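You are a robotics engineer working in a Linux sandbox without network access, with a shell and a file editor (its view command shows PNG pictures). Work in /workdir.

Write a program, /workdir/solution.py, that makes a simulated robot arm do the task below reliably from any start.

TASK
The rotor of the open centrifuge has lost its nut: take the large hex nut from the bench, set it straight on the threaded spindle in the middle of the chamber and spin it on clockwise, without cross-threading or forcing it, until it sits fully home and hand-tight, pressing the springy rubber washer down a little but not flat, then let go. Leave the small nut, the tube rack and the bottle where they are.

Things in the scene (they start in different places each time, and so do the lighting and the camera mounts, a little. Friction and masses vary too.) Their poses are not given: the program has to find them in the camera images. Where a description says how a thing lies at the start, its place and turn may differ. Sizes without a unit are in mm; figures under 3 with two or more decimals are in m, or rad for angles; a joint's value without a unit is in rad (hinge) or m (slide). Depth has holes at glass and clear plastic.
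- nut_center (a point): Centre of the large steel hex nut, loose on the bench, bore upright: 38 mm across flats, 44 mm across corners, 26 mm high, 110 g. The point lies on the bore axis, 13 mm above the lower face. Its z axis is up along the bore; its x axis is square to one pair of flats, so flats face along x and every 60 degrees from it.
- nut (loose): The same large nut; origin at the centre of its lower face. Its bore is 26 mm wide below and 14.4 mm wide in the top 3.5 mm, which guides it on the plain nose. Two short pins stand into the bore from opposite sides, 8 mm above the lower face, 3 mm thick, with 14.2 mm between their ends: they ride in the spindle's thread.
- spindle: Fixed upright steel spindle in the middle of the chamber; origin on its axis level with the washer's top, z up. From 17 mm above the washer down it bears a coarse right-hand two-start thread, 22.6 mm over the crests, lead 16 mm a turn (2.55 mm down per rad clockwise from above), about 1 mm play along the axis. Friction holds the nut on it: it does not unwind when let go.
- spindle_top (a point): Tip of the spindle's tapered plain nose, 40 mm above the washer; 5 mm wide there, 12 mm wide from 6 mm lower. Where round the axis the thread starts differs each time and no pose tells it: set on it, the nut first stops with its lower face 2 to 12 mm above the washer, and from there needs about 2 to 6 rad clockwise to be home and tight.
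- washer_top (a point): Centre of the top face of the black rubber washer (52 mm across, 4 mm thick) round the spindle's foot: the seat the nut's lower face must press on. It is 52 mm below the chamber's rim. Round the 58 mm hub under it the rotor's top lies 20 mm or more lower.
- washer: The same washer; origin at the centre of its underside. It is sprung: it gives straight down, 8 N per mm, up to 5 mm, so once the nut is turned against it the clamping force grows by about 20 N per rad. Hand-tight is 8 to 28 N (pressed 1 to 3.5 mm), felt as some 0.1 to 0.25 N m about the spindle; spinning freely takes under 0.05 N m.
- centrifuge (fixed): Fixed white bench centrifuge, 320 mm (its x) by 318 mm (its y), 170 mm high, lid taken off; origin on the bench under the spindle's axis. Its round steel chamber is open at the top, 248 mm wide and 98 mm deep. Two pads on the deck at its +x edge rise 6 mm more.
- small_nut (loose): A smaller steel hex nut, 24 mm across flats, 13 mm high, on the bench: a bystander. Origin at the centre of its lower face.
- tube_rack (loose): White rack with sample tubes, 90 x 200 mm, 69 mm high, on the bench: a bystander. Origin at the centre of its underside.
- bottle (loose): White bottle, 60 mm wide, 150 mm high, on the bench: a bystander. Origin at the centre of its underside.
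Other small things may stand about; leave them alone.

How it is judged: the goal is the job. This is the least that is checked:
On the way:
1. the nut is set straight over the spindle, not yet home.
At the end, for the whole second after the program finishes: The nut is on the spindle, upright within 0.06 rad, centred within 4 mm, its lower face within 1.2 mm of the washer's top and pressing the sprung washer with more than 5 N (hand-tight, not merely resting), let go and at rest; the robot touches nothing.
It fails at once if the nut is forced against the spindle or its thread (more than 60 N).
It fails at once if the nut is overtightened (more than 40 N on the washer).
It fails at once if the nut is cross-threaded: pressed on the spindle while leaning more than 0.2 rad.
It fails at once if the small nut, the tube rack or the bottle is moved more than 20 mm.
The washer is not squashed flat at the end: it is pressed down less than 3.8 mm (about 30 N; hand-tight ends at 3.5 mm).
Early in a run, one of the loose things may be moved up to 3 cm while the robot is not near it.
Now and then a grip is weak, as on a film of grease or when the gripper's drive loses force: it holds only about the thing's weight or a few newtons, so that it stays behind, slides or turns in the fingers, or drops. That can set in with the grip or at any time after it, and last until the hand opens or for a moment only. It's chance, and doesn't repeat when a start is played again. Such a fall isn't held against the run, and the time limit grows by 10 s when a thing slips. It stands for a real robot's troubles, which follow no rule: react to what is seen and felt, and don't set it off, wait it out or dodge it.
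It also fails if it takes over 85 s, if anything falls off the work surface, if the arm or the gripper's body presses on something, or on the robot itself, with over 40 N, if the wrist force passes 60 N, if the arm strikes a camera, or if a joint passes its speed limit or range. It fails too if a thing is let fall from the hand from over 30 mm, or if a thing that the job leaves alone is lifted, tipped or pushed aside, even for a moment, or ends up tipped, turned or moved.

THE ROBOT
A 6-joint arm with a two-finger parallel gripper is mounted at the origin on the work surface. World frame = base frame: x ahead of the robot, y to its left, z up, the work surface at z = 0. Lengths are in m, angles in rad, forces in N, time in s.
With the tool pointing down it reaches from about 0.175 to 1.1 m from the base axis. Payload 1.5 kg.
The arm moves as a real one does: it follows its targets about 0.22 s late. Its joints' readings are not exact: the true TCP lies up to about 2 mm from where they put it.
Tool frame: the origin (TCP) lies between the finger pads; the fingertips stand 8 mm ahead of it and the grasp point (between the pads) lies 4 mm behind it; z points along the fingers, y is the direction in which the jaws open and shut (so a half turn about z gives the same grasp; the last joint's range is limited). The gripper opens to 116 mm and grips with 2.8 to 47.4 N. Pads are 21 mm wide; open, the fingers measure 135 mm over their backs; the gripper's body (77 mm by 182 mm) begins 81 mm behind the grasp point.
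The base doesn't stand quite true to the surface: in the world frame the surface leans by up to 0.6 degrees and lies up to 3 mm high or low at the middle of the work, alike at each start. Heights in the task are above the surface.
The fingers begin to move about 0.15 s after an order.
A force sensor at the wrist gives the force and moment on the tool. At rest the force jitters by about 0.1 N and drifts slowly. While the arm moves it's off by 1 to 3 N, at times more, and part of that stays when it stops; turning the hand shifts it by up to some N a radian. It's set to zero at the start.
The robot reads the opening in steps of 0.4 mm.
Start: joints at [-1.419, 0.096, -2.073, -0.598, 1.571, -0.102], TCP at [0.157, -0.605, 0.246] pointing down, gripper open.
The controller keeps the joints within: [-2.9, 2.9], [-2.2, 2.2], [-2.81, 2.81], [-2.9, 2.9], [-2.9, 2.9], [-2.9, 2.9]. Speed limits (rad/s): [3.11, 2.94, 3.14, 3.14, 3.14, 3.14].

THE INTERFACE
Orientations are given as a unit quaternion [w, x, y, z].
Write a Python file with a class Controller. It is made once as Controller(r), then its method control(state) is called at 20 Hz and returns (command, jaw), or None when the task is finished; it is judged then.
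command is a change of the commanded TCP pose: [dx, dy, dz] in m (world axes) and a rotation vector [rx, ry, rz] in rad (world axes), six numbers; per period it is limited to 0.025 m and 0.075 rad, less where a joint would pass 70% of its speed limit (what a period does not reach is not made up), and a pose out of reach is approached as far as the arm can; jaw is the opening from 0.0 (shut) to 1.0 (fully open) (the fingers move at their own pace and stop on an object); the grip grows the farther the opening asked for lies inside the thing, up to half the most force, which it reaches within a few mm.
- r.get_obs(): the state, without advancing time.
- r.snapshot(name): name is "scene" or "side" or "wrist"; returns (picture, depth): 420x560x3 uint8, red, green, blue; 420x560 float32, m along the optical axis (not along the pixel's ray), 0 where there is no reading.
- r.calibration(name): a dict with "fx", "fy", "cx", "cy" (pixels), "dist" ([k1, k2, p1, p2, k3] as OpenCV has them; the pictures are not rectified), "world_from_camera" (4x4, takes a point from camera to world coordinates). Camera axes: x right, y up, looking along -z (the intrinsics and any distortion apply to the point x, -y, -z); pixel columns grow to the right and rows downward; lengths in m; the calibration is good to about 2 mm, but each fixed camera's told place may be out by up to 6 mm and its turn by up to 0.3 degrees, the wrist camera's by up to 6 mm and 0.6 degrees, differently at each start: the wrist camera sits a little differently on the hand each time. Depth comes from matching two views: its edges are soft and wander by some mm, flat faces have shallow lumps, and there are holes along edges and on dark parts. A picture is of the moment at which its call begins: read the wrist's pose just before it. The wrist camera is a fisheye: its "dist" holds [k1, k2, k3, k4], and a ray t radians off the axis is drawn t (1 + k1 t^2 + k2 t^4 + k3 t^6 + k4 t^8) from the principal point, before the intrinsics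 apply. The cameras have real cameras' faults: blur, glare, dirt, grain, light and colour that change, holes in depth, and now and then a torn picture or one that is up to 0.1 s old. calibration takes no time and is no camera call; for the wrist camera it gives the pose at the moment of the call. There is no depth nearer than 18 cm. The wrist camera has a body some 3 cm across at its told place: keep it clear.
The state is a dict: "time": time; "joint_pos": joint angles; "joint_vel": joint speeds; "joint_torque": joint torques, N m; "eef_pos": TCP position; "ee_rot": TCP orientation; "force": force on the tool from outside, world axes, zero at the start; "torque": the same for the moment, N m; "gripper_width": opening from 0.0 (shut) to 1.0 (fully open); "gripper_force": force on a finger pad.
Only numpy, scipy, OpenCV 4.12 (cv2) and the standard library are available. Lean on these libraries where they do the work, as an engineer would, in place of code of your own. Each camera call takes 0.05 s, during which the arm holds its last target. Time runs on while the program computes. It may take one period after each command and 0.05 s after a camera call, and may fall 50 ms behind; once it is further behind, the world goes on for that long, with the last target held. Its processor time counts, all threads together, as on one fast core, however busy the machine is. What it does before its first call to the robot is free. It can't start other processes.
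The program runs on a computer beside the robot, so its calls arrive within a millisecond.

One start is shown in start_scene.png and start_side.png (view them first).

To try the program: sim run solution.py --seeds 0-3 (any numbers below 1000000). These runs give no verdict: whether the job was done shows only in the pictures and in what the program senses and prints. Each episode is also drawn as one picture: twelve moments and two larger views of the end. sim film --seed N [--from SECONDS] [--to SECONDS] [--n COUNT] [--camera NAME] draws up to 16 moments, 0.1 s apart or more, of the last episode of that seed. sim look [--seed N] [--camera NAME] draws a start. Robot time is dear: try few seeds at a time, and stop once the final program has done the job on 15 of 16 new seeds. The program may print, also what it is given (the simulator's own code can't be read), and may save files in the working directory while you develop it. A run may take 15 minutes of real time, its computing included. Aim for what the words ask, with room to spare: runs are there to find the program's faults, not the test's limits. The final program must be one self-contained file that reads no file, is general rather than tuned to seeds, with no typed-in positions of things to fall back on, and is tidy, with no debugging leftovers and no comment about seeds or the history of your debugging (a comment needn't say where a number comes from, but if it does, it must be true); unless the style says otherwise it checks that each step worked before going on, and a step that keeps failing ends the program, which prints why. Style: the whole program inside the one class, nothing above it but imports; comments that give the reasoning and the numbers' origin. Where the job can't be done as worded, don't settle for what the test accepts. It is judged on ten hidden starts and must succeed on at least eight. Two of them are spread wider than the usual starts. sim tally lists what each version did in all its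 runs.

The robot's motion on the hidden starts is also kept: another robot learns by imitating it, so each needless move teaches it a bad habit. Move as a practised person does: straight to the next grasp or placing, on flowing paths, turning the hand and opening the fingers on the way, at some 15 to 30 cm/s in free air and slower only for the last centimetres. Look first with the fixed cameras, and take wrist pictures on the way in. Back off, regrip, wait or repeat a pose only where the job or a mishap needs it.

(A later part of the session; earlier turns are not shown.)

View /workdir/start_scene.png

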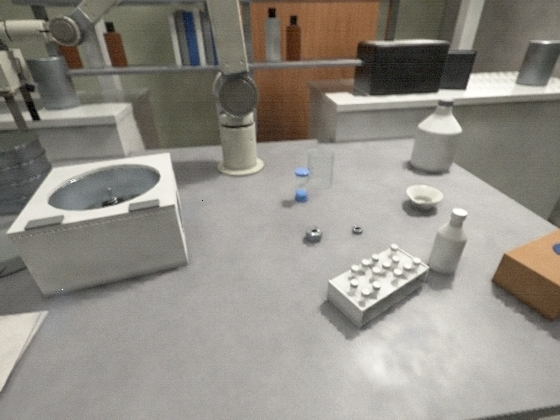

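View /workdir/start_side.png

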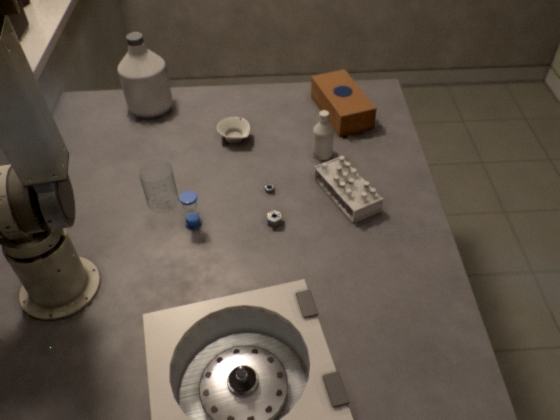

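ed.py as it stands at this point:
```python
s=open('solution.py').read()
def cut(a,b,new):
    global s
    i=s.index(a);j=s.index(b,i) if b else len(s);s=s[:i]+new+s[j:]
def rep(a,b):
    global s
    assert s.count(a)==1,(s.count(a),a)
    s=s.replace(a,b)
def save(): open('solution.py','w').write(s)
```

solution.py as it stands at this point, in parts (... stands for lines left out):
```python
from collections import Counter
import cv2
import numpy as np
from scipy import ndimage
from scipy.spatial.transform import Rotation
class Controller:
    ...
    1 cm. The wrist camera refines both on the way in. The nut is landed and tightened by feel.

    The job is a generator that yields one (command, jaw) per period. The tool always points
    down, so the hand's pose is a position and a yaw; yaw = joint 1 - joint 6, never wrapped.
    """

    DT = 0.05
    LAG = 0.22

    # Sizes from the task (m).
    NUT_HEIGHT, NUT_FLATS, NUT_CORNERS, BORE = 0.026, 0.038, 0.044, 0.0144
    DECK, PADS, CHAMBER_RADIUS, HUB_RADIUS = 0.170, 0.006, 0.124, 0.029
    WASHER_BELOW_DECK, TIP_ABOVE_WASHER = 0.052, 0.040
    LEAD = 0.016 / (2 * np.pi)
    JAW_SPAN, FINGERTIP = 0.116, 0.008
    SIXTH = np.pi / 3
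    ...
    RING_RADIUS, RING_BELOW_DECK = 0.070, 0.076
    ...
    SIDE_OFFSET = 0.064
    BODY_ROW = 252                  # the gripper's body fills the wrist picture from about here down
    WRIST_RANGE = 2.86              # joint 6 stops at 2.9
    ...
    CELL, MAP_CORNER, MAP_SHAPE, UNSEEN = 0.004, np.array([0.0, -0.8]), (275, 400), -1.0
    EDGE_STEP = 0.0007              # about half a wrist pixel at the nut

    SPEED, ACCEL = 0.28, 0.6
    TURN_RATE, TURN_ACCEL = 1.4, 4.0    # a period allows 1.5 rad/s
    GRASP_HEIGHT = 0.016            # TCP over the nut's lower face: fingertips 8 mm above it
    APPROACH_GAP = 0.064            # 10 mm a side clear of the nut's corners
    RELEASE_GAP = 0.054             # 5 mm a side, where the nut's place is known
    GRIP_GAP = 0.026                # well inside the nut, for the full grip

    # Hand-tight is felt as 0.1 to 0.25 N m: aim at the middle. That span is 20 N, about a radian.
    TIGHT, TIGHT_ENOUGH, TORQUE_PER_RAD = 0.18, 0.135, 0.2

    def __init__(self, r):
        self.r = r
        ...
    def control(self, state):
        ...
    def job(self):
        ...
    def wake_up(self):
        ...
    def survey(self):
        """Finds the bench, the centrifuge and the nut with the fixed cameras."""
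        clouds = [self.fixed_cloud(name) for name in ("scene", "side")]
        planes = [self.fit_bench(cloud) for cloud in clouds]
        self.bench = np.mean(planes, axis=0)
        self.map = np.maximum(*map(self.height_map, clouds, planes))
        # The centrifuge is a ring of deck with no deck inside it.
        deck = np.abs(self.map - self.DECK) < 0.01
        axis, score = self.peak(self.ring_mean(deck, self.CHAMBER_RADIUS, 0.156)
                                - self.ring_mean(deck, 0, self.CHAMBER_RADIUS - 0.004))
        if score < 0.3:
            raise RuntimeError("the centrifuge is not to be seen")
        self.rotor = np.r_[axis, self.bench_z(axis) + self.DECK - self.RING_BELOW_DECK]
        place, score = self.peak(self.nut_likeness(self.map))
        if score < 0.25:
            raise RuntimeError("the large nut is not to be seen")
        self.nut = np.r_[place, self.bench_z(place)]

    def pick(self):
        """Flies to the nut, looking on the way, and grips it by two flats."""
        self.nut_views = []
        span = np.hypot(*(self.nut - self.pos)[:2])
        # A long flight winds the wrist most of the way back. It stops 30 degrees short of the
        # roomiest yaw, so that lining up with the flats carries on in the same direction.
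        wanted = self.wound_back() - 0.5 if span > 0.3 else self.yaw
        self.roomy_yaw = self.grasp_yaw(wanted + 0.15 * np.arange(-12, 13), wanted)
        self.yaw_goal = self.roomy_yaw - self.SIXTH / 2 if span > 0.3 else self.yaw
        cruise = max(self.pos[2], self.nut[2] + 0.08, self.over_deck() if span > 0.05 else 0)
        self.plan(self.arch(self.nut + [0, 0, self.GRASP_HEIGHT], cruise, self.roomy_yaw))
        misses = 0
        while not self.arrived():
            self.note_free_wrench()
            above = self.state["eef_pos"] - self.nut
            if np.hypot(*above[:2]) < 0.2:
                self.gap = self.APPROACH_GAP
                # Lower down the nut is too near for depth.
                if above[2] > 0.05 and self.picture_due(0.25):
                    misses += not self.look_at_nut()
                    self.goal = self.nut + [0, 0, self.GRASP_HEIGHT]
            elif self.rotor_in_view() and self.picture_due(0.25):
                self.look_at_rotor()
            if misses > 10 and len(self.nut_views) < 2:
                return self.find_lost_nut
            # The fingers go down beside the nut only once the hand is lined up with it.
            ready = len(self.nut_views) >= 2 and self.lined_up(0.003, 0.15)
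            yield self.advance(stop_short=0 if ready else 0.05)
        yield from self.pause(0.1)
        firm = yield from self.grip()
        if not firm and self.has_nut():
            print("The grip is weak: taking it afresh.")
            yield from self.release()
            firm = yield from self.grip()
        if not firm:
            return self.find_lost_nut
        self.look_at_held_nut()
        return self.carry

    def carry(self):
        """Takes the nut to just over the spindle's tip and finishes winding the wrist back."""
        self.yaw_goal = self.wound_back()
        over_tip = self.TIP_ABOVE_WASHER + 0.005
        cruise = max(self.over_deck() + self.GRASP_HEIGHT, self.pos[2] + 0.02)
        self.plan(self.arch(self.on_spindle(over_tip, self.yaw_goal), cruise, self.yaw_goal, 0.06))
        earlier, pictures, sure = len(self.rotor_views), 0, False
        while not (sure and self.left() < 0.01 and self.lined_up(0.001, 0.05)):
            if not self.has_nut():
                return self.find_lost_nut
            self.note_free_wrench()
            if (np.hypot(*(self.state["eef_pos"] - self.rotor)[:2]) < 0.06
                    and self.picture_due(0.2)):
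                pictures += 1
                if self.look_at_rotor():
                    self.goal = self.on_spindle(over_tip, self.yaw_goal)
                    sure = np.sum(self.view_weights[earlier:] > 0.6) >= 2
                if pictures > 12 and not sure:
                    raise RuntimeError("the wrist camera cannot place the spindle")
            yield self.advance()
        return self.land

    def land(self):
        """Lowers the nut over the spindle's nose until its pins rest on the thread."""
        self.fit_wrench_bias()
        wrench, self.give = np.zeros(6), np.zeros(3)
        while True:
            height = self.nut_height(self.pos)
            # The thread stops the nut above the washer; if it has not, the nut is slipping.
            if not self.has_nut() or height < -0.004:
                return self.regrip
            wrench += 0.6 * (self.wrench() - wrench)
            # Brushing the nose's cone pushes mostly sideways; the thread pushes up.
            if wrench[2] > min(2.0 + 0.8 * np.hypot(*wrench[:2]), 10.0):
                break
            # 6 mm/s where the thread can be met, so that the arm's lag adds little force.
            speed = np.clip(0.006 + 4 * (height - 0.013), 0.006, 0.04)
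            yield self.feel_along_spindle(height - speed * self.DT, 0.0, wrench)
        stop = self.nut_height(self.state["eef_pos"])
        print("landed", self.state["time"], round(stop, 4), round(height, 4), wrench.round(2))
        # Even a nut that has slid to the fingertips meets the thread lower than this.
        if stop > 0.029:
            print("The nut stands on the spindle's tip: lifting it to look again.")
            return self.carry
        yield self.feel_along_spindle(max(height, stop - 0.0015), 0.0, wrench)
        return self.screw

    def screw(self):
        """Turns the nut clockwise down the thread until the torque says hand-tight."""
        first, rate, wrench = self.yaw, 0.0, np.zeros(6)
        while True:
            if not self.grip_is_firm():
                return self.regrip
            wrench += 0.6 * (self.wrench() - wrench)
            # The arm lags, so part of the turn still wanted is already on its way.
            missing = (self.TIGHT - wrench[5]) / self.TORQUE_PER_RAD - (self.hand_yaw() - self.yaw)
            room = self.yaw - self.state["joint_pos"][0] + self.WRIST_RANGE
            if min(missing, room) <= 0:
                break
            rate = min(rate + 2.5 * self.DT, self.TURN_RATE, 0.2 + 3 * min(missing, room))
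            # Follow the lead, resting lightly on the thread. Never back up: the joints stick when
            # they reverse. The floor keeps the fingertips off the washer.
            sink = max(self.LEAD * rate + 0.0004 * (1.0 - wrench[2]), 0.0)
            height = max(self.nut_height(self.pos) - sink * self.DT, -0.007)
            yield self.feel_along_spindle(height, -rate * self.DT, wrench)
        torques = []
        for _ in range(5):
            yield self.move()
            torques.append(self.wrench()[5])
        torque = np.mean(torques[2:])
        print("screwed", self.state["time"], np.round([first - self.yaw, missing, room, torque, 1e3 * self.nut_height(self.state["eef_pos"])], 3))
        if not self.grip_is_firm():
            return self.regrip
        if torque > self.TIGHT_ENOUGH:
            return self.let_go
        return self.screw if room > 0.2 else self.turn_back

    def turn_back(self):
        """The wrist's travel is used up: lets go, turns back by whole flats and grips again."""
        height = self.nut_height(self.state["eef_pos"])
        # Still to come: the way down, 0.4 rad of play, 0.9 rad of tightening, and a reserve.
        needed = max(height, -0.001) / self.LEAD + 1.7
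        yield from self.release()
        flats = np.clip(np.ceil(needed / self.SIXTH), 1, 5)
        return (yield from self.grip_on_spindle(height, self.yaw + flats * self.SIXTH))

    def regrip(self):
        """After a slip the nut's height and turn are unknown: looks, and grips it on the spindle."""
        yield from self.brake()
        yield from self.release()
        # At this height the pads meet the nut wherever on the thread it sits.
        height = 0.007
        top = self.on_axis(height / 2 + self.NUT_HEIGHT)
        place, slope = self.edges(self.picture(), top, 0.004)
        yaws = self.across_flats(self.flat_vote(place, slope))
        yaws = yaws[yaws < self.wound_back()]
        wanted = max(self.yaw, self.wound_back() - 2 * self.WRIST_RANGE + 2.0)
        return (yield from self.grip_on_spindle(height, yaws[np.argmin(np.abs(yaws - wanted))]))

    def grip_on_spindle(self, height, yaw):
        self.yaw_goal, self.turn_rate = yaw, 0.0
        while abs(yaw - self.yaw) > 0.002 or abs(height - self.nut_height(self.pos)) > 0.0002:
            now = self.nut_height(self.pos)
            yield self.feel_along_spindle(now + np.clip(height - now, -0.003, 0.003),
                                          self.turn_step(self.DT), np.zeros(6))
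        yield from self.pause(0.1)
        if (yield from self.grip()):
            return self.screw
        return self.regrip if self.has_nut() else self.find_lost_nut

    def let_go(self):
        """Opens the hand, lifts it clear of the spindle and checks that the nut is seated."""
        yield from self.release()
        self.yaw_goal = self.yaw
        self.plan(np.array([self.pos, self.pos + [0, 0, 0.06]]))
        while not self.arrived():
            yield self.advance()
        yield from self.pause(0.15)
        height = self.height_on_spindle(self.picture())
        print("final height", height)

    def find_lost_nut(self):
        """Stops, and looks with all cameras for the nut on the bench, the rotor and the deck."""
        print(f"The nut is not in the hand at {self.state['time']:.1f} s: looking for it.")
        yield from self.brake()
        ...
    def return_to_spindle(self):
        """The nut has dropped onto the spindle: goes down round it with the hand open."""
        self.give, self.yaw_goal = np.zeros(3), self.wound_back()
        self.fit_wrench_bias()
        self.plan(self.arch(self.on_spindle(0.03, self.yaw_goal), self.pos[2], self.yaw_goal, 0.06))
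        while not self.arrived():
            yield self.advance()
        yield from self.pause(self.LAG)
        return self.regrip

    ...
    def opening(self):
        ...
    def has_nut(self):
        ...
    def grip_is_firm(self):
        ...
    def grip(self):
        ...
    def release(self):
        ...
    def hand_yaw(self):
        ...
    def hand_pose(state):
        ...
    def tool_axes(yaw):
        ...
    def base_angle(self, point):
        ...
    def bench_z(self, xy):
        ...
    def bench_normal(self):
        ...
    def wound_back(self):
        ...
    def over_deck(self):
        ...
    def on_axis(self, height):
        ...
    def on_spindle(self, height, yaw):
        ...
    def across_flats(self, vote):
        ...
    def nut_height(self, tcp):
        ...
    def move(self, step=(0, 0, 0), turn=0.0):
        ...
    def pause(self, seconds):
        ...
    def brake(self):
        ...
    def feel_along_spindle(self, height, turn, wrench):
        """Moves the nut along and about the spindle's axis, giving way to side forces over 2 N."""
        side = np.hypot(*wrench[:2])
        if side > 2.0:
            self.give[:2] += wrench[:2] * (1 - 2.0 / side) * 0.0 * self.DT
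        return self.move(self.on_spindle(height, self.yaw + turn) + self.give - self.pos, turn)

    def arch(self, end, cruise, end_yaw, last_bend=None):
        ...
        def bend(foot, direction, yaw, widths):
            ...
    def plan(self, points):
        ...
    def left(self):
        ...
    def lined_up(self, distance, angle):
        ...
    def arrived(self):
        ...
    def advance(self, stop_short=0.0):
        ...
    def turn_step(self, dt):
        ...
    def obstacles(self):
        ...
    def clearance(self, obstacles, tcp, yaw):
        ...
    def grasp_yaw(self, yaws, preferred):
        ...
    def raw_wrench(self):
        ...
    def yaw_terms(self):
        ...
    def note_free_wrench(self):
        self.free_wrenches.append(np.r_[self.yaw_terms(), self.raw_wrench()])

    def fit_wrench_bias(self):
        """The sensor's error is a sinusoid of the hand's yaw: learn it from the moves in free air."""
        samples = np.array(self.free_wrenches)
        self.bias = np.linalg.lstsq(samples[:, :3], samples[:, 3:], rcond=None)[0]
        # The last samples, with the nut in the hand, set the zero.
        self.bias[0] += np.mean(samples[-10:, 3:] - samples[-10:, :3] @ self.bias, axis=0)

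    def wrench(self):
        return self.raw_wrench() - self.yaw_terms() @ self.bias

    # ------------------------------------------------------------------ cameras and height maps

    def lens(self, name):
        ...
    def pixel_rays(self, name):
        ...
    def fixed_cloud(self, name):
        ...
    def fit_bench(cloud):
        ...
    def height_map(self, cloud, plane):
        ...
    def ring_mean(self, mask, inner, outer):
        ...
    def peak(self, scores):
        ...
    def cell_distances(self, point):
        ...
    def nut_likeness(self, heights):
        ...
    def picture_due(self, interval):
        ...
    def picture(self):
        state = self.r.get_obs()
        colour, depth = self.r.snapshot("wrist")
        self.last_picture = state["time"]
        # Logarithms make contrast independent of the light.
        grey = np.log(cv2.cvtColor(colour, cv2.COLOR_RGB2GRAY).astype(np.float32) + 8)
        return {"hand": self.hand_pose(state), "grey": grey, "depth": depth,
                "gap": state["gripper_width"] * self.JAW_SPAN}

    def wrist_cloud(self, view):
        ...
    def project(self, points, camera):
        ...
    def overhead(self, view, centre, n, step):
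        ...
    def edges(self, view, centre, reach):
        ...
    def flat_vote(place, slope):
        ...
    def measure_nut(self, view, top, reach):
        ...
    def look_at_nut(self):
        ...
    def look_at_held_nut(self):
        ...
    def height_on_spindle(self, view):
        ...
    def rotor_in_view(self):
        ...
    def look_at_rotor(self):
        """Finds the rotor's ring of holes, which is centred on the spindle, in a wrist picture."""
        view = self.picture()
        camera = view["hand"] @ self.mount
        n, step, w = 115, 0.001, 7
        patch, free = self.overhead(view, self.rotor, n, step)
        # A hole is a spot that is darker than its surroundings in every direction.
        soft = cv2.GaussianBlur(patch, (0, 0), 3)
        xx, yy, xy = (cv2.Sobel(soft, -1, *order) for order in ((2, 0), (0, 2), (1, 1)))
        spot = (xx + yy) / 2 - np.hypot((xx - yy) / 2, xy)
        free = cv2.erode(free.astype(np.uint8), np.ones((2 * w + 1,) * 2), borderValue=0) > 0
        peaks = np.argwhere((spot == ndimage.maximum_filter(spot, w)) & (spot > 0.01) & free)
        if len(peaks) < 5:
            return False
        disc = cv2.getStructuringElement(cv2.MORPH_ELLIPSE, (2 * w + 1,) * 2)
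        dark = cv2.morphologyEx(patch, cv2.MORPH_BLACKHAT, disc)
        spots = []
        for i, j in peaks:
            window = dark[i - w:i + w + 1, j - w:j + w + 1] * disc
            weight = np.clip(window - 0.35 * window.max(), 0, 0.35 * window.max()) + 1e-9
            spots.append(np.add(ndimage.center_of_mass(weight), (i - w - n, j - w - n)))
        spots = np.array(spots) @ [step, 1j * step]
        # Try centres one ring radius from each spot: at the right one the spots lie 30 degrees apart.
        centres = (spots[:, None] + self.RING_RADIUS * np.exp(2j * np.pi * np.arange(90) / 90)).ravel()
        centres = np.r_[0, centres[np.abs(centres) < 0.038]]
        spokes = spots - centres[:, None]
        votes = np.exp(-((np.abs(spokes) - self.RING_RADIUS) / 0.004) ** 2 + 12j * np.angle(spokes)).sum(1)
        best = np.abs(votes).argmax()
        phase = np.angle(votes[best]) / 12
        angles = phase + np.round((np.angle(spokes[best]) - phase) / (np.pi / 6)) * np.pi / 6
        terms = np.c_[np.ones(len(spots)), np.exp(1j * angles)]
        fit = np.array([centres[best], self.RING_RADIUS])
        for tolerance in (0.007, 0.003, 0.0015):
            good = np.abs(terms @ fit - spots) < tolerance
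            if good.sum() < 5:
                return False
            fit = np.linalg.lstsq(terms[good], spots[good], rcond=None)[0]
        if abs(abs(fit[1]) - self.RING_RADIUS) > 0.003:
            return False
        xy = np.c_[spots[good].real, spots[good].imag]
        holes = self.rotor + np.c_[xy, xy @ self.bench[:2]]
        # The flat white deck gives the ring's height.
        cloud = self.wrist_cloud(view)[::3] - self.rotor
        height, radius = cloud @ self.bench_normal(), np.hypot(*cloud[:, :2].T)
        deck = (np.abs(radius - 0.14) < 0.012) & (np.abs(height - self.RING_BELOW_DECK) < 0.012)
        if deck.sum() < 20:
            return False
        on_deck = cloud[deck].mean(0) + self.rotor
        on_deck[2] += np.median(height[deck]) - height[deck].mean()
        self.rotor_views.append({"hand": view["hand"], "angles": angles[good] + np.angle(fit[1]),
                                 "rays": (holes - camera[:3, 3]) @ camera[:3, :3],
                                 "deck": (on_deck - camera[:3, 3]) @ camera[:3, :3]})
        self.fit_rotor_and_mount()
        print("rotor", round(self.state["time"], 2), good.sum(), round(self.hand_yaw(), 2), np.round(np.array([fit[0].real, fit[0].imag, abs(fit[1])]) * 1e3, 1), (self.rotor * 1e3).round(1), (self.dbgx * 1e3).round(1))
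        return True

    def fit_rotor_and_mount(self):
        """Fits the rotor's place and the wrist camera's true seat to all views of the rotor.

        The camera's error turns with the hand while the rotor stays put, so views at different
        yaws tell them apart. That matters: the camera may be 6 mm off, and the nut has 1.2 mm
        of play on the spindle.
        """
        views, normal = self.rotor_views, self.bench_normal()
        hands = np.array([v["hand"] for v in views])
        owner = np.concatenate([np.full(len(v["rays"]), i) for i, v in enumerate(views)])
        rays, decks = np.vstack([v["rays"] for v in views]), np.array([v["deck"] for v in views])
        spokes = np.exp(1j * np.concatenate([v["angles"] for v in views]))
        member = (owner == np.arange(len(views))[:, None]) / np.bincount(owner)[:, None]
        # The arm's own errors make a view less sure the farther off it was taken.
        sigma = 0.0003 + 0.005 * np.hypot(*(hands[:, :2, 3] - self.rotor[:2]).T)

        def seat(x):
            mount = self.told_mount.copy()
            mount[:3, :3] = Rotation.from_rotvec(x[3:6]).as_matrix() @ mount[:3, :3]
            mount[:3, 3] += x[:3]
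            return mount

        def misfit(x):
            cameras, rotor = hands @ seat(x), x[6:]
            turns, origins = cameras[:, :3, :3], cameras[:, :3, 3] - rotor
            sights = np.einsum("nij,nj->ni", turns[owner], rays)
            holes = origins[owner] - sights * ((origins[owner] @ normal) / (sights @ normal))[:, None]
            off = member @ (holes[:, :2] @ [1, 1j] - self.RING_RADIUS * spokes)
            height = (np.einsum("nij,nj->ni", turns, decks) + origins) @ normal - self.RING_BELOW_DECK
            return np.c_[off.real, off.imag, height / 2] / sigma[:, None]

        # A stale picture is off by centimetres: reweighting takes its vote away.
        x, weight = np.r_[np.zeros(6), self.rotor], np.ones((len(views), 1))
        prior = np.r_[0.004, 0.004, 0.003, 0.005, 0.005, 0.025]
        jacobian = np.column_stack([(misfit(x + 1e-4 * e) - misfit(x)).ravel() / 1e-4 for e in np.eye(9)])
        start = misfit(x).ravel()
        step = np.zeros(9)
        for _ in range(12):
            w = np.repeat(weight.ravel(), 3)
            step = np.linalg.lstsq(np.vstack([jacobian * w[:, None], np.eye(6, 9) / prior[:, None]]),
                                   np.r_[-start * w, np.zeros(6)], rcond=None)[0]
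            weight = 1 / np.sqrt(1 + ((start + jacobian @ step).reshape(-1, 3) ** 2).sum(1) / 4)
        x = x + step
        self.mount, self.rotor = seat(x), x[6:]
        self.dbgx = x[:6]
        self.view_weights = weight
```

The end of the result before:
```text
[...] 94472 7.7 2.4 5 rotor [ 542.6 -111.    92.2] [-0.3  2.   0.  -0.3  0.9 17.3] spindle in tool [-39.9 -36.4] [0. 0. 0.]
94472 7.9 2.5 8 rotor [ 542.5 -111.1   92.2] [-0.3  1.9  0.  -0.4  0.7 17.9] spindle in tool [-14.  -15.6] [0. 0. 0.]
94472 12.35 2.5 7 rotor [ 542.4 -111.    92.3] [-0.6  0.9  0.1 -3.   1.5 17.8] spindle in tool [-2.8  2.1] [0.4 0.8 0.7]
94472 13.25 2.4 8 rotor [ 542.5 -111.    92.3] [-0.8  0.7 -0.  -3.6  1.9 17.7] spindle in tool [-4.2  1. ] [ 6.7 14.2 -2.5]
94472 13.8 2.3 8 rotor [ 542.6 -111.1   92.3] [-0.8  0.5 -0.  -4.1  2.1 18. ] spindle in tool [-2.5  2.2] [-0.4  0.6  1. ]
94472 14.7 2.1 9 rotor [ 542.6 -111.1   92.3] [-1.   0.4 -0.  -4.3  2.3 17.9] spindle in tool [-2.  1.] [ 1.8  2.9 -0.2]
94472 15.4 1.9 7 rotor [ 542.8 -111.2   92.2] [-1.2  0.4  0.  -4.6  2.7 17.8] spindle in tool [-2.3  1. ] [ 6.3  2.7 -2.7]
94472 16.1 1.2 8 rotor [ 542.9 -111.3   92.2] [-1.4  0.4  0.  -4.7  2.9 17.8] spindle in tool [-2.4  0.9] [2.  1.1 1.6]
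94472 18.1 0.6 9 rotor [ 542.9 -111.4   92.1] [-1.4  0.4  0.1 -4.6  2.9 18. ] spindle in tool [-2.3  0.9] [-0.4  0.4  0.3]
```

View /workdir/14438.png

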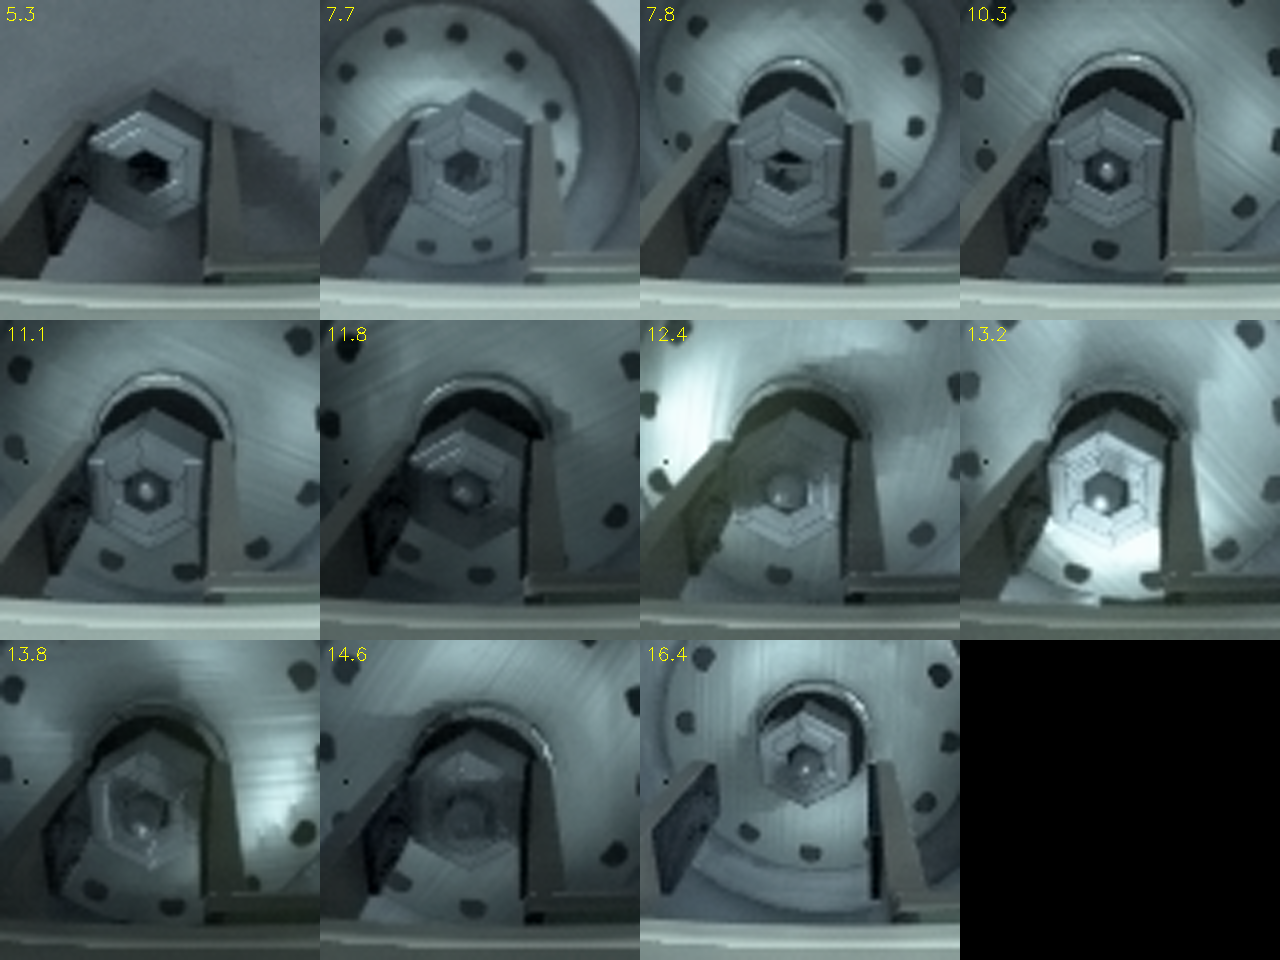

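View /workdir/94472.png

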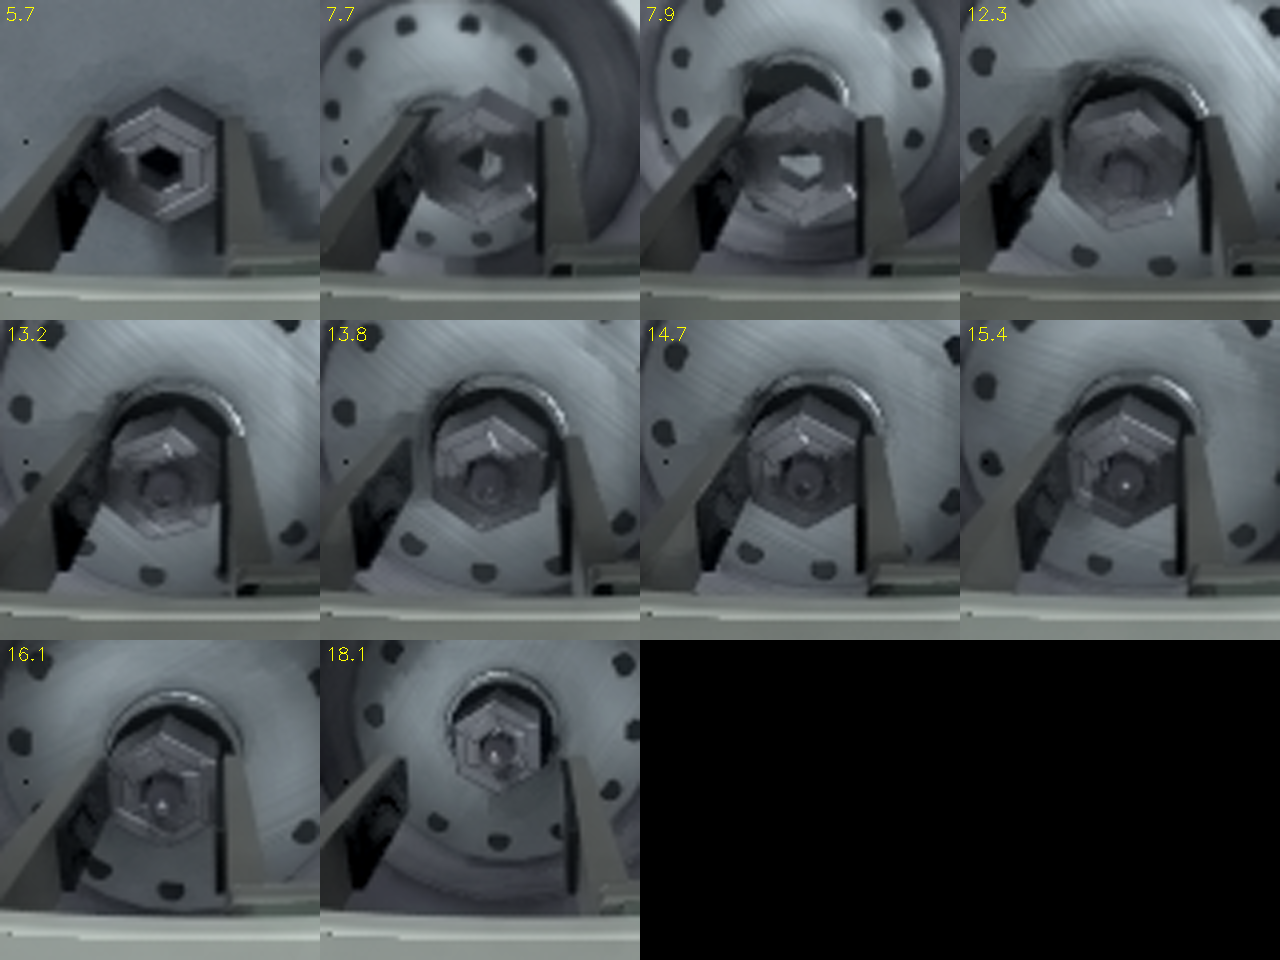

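```bash
cd /workdir; python3 - <<'E'
from ed import *
cut("            # The fingers go down beside","        yield from self.pause(0.1)\n        firm",'''            # The hand does its turning above the bystanders, and the fingers go down beside the
            # nut only once they are lined up with it.
            if not self.nut_views or abs(self.yaw_goal - self.yaw) > 0.5:
                yield self.advance(stop_short=0.09)
            elif len(self.nut_views) < 2 or not self.lined_up(0.003, 0.15):
                yield self.advance(stop_short=0.05)
            else:
                yield self.advance()
''')
rep('''        self.yaw_goal = self.wound_back()
        over_tip''','''        yaw = self.wound_back()
        over_tip''')
rep("self.plan(self.arch(self.on_spindle(over_tip, self.yaw_goal), cruise, self.yaw_goal, 0.06))\n        earlier","self.plan(self.arch(self.on_spindle(over_tip, yaw), cruise, yaw, 0.06))\n        earlier")
rep("self.goal = self.on_spindle(over_tip, self.yaw_goal)","self.goal = self.on_spindle(over_tip, yaw)")
rep('''                return self.find_lost_nut
            self.note_free_wrench()
''','''                return self.find_lost_nut
            self.note_free_wrench()
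            # No turning until the hand has risen clear of what stands round the nut.
            self.yaw_goal = yaw if self.along > 0.06 or self.left() < 0.06 else self.yaw
''')
cut("    def land(self):","    def screw(self):",'''    def land(self):
        """Lowers the nut over the spindle's nose until its pins rest on the thread."""
        self.fit_wrench_bias()
        wrench, self.give, waited = np.zeros(6), np.zeros(3), 0
        height = self.nut_height(self.pos)
        while True:
            reached = self.nut_height(self.state["eef_pos"])
            # The thread stops the nut above the washer; if it has not, the nut is slipping.
            if not self.has_nut() or height < -0.004:
                return (yield from self.regrip_at(self.ANY_HEIGHT))
            if reached > 0.035:         # the pins have not come down to the tip yet
                self.note_free_wrench()
                self.fit_wrench_bias()
            wrench += 0.6 * (self.wrench() - wrench)
            # Brushing the nose's cone pushes mostly sideways; the thread pushes up.
            if wrench[2] > min(2.0 + 0.6 * np.hypot(*wrench[:2]), 8.0):
                break
            # Near, slow views are the surest, and until 17 mm the nut still has room to shift.
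            if 0.02 < reached < 0.045 and self.picture_due(0.25):
                self.look_at_rotor()
            # 6 mm/s where the thread can be met, so that the arm's lag adds little force.
            speed = np.clip(0.006 + 4 * (height - 0.013), 0.006, 0.045)
            # The tip finds its way between the pins from 4.6 mm off: let the arm settle first.
            astray = np.hypot(*(self.state["eef_pos"] - self.pos)[:2])
            if reached > 0.035 and height < 0.036 and astray > 0.002 and waited < 10:
                speed, waited = 0.01, waited + 1
            height -= speed * self.DT
            yield self.feel_along_spindle(height, 0.0, wrench)
        print("landed", self.state["time"], round(reached, 4), round(height, 4), wrench.round(2), waited)
        # Even a nut that has slid to the fingertips meets the thread lower than this.
        if reached > 0.029:
            print("The nut stands on the spindle's tip: lifting it to look again.")
            return self.carry
        yield self.feel_along_spindle(max(height, reached - 0.0015), 0.0, wrench)
        return self.screw

''')
rep('''        first, rate, wrench = self.yaw, 0.0, np.zeros(6)
        while True:
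            if not self.grip_is_firm():
                return self.regrip
''','''        first, rate, wrench, loose = self.yaw, 0.0, np.zeros(6), 0
        while True:
            loose = 0 if self.grip_is_firm() else loose + 1
            if loose >= 3:
                return self.regrip
''')
cut("    def regrip(self):","    def let_go",'''    def regrip(self):
        return (yield from self.regrip_at(min(self.nut_height(self.pos), self.ANY_HEIGHT)))

    def regrip_at(self, height):
        """The nut has slipped on the spindle: lets go, looks how its flats lie and grips again."""
        print(f"Taking a fresh grip on the spindle at {self.state['time']:.1f} s.")
        yield from self.release()
        yield from self.hand_to(height, self.yaw)
        top = self.on_axis(min(height, self.ANY_HEIGHT / 2) + self.NUT_HEIGHT)
        yaws = self.across_flats(self.flat_vote(*self.edges(self.picture(), top, 0.004)))
        # The nearest pair of flats that leaves the wrist two radians of travel.
        yaws = yaws[yaws < self.wound_back()]
        wanted = max(self.yaw, self.wound_back() - 2 * self.WRIST_RANGE + 2.0)
        yield from self.hand_to(height, yaws[np.argmin(np.abs(yaws - wanted))])
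        return (yield from self.grip_on_spindle())

    def hand_to(self, height, yaw):
        """Moves the open hand along and about the spindle."""
        self.yaw_goal, self.turn_rate = yaw, 0.0
        while abs(yaw - self.yaw) > 0.002 or abs(height - self.nut_height(self.pos)) > 0.0002:
            now = self.nut_height(self.pos)
            yield self.feel_along_spindle(now + np.clip(height - now, -0.003, 0.003),
                                          self.turn_step(self.DT), np.zeros(6))
        for _ in range(10):
            yield self.move()
            if abs(self.hand_yaw() - yaw) < 0.06 and abs(self.state["eef_pos"][2] - self.pos[2]) < 0.003:
                break

    def grip_on_spindle(self):
        if (yield from self.grip()):
            return self.screw
        return self.regrip if self.has_nut() else self.find_lost_nut

''')
rep("        return (yield from self.grip_on_spindle(height, self.yaw + flats * self.SIXTH))","        yield from self.hand_to(self.nut_height(self.pos), self.yaw + flats * self.SIXTH)\n        return (yield from self.grip_on_spindle())")
rep('''        yield from self.pause(0.15)
        height = self.height_on_spindle(self.picture())
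        print("final height", height)
''','''        # A second picture guards against a stale one. No reading leaves the torque's word standing.
        for _ in range(2):
            yield from self.pause(0.2)
            height = self.height_on_spindle(self.picture())
            print("final height", height)
            if not height > 0.0015:
                print("The nut is home and hand-tight.")
                return None
        print("The nut stands clear of the washer: going back to it.")
        return self.return_to_spindle
''')
rep('''        yield from self.pause(self.LAG)
        return self.regrip
''','''        return (yield from self.regrip_at(self.ANY_HEIGHT))
''')
rep("The nut has dropped onto the spindle: goes","The nut is loose on the spindle: goes")
rep("    LAG = 0.22\n","")
rep("    GRIP_GAP =","    ANY_HEIGHT = 0.007              # gripping for this height, the pads meet a nut anywhere on the thread\n    GRIP_GAP =")
rep("side > 2.0:","side > 2.5:");rep("(1 - 2.0 / side) * 0.0 * self.DT","(1 - 2.5 / side) * 0.00015 * self.DT")
rep("side forces over 2 N.","side forces.")
rep("        side = np.hypot(*wrench[:2])\n","        # Slowly, and only above the sensor's error: a quicker answer makes the sticky joints hunt.\n        side = np.hypot(*wrench[:2])\n")
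rep("np.r_[self.yaw_terms(), self.raw_wrench()]","np.r_[self.yaw_terms(), self.has_nut(), self.raw_wrench()]")
cut("        samples = np.array(self.free_wrenches)","    def wrench(self)",'''        samples = np.array(self.free_wrenches)
        # The fourth term takes up the nut's weight; the last samples, with the nut, set the zero.
        self.bias = np.linalg.lstsq(samples[:, :4], samples[:, 4:], rcond=None)[0][:3]
        self.bias[0] += np.mean(samples[-8:, 4:] - samples[-8:, :3] @ self.bias, axis=0)

''')
rep("if score < 0.25:","if score < 0.15:")
cut("        # The flat white deck gives","        self.fit_rotor_and_mount()\n",'''        # The flat white deck gives the ring's height, unless it is too near for depth.
        cloud = self.wrist_cloud(view)[::3] - self.rotor
        height, radius = cloud @ self.bench_normal(), np.hypot(*cloud[:, :2].T)
        deck = (np.abs(radius - 0.14) < 0.012) & (np.abs(height - self.RING_BELOW_DECK) < 0.012)
        on_deck = np.full(3, np.nan)
        if deck.sum() > 20 and camera[2, 3] - self.rotor[2] - self.RING_BELOW_DECK > 0.19:
            on_deck = cloud[deck].mean(0) + self.rotor
            on_deck[2] += np.median(height[deck]) - height[deck].mean()
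        self.rotor_views.append({"hand": view["hand"], "speed": view["speed"],
                                 "angles": angles[good] + np.angle(fit[1]),
                                 "rays": (holes - camera[:3, 3]) @ camera[:3, :3],
                                 "deck": (on_deck - camera[:3, 3]) @ camera[:3, :3]})
''')
rep('''"grey": grey, "depth": depth,
''','''"grey": grey, "depth": depth,
                "speed": np.linalg.norm(state["joint_vel"][:3]),
''')
rep('''        # The arm's own errors make a view less sure the farther off it was taken.
        sigma = 0.0003 + 0.005 * np.hypot(*(hands[:, :2, 3] - self.rotor[:2]).T)
''','''        # A view is less sure the farther off it was taken and the faster the arm was moving.
        sigma = (0.0003 + 0.004 * np.hypot(*(hands[:, :2, 3] - self.rotor[:2]).T)
                 + 0.001 * np.array([v["speed"] for v in views]))
''')
rep("off.imag, height / 2]","off.imag, np.nan_to_num(height) / 2]")
rep("np.eye(6, 9) / prior[:, None]","np.diag(1 / prior)")
rep("np.r_[-start * w, np.zeros(6)]","np.r_[-start * w, np.zeros(9)]")
rep("0.005, 0.005, 0.025]","0.005, 0.005, 0.025, 0.05, 0.05, 0.02]")
save()
E
cat solution.py dev_tail.py > dev.py; sim run dev.py --seeds 4-9 > out.txt; grep -v "^    nut [0-9]\|rotor [0-3]" out.txt
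```

```text
seed 4: ran (18.4 s)
  peaks (forces smoothed over 0.04 s; joint_speed as a share of its limit): {'wrist_N': 20.91, 'joint_speed': 0.43}
  printed:
    log logs/30013.pkl
    held 6.6 True 0.73 [   0.3    0.3   -8.8 1000. ] 0.03779448370970522
    rotor 9.05 7 2.41 [-2.5 -2.3 70.1] [ 498.  -178.6   84.5] [-1.2  2.4  0.   1.4  0.5 19.8]
    rotor 9.25 7 2.4 [-0.2 -0.1 70.1] [ 498.  -178.8   84.5] [-1.3  2.4  0.   1.3  0.4 20.1]
    rotor 9.8 8 2.4 [-0.   0.3 69.9] [ 497.9 -178.7   84.5] [-1.3  2.3  0.   1.2  0.6 20. ]
    landed 12.5 0.0038 0.0017 [-5.71  9.63  8.2   1.81  1.21  0.01] 1
    screwed 15.8 [ 2.961 -0.002  2.762  0.172 -1.765]
    final height -0.0015270009753111657
    The nut is home and hand-tight.
seed 5: ran (18.1 s)
  peaks (forces smoothed over 0.04 s; joint_speed as a share of its limit): {'wrist_N': 19.78, 'joint_speed': 0.45}
  printed:
    log logs/97441.pkl
    held 6.1 True 0.65 [   0.6    1.    -8.6 1000. ] 0.03779448370970522
    rotor 8.3 5 2.5 [-5.3 -0.3 70.2] [ 439.2 -102.2   87.1] [-4.1 -0.2  0.   1.5 -2.3 12. ]
    rotor 8.5 8 2.5 [-0.2  0.1 70.1] [ 439.2 -102.3   87. ] [-4.2 -0.3 -0.   1.3 -2.4 12.1]
    rotor 9.0 9 2.5 [-0.2  0.1 70. ] [ 439.1 -102.3   87. ] [-4.3 -0.3  0.   1.2 -2.3 12.2]
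    rotor 9.25 9 2.5 [-0.2  0.2 69.9] [ 439.  -102.3   87. ] [-4.4 -0.4  0.   1.1 -2.1 12.5]
    rotor 9.5 9 2.5 [ 0.1  0.2 69.9] [ 439.  -102.3   87. ] [-4.4 -0.5  0.   0.9 -2.  12.5]
    landed 10.8 0.0094 0.0071 [-2.89  5.05  5.83  1.04  0.66  0.02] 0
    screwed 15.5 [ 5.053 -0.01   0.679  0.172 -2.655]
    final height -0.001873289580974824
    The nut is home and hand-tight.
seed 6: ran (18.67 s, 0.07 s of it while the program computed)
  peaks (forces smoothed over 0.04 s; joint_speed as a share of its limit): {'wrist_N': 11.96, 'joint_speed': 0.62}
  printed:
    log logs/15028.pkl
    held 6.37 True 0.79 [  -0.5    1.5   -8.5 1000. ] 0.03779448370970522
    rotor 8.67 6 2.42 [ 0.8 -5.9 69.9] [ 519.2 -113.7   93.6] [ 0.9  4.5 -0.   0.7  0.9 26. ]
    rotor 8.87 8 2.51 [-1.6  6.8 70.1] [ 516.1 -110.3   94.2] [ 0.4  0.6  0.   0.3  0.8 20.5]
    rotor 9.07 8 2.53 [ 0.   0.6 69.9] [ 516.  -110.1   94.1] [ 0.4  0.3  0.   0.1  0.7 20.1]
    rotor 9.47 8 2.53 [ 0.1  0.3 69.9] [ 516.  -110.    94.1] [ 0.4  0.2  0.  -0.1  0.8 20. ]
    rotor 9.72 7 2.53 [-0.   0.1 69.9] [ 516.  -110.    94.1] [ 0.4  0.1  0.  -0.1  0.9 20. ]
    rotor 9.97 8 2.53 [ 0.1  0.3 69.8] [ 516.  -110.    94.1] [ 0.4  0.   0.  -0.3  0.9 20. ]
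    landed 11.5167 0.0081 0.0055 [-2.35  3.72  5.39  0.76  0.4   0.02] 0
    screwed 16.0667 [ 4.847 -0.024  0.871  0.182 -2.08 ]
    final height -0.002191320517093115
    The nut is home and hand-tight.
seed 7: ran (19.2 s, 0.05 s of it while the program computed)
  peaks (forces smoothed over 0.04 s; joint_speed as a share of its limit): {'wrist_N': 7.51, 'joint_speed': 0.59}
  printed:
    log logs/96406.pkl
    held 6.65 True 0.62 [   0.7    0.1   -8.5 1000. ] 0.03779448370970522
    rotor 9.35 7 2.5 [-3.  -2.9 70. ] [ 544.9 -142.9   90.1] [ 0.4  3.3  0.   1.5  1.8 23.4]
    rotor 9.55 7 2.5 [-0.3  0.  69.8] [ 544.9 -143.1   90.1] [ 0.3  3.3  0.   1.5  1.7 23.8]
    landed 12.2 0.008 0.0053 [-0.19  1.28  3.36  0.3   0.07  0.  ] 1
    screwed 16.6 [ 4.881 -0.011  0.846  0.175 -4.329]
    final height -0.00184460725376763
    The nut is home and hand-tight.
seed 8: ran (17.07 s, 0.07 s of it while the program computed)
  peaks (forces smoothed over 0.04 s; joint_speed as a share of its limit): {'wrist_N': 8.25, 'joint_speed': 0.45}
  printed:
    log logs/29370.pkl
    held 5.42 True 0.76 [   1.4   -1.5   -8.4 1000. ] 0.03779448370970522
    rotor 7.22 5 2.54 [-0.5 -2.3 70.3] [ 509.8 -107.4   89.9] [ 0.3  3.1  0.   2.8  0.2 15.6]
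    rotor 7.42 8 2.54 [ 0.3  0.1 70.1] [ 509.8 -107.2   90.1] [ 0.4  3.1  0.   3.1  0.5 15. ]
    rotor 8.02 8 2.53 [ 0.2  0.2 70. ] [ 509.8 -107.    90.2] [ 0.4  3.1  0.   3.1  0.7 14.4]
    rotor 8.27 9 2.53 [ 0.2 -0.1 70.2] [ 509.8 -107.    90.2] [ 0.6  3.1  0.   3.1  0.6 14.2]
    rotor 8.52 9 2.53 [ 0.   0.1 70. ] [ 509.8 -107.    90.2] [ 0.5  3.1  0.   3.   0.6 14.3]
    landed 9.9167 0.0094 0.0069 [-0.64  0.26  2.75 -0.02  0.17 -0.  ] 3
    screwed 14.4667 [ 5.224 -0.007  0.501  0.188 -2.197]
    final height -0.0017919600055536083
    The nut is home and hand-tight.
seed 9: ran (19.25 s)
  peaks (forces smoothed over 0.04 s; joint_speed as a share of its limit): {'wrist_N': 9.76, 'joint_speed': 0.62}
  printed:
    log logs/27951.pkl
    held 6.35 True 0.69 [  -0.8   -0.7   -8.6 1000. ] 0.03779448370970522
    rotor 9.15 8 2.26 [-1.7  0.9 70.1] [ 461.3 -240.1   89.7] [-1.3 -0.2  0.   2.8 -1.  14.4]
    rotor 9.35 8 2.26 [-0.2 -0.1 70.2] [ 461.2 -240.2   89.7] [-1.5 -0.2 -0.   2.7 -0.9 14.8]
    rotor 9.9 8 2.26 [ 0.1  0.1 70. ] [ 461.2 -240.1   89.7] [-1.5 -0.3 -0.   2.6 -0.9 14.7]
    landed 11.65 0.0097 0.0073 [-2.21  0.74  3.8   0.25  0.42  0.01] 0
    screwed 16.65 [ 5.729  0.199 -0.005  0.143 -1.968]
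    final height -0.0019636067353558107
    The nut is home and hand-tight.
seed 4 drawn, picture: /workdir/pics/film_22_4.png
seed 5 drawn, picture: /workdir/pics/film_22_5.png
seed 6 drawn, picture: /workdir/pics/film_22_6.png
seed 7 drawn, picture: /workdir/pics/film_22_7.png
seed 8 drawn, picture: /workdir/pics/film_22_8.png
seed 9 drawn, picture: /workdir/pics/film_22_9.png
6 run
```

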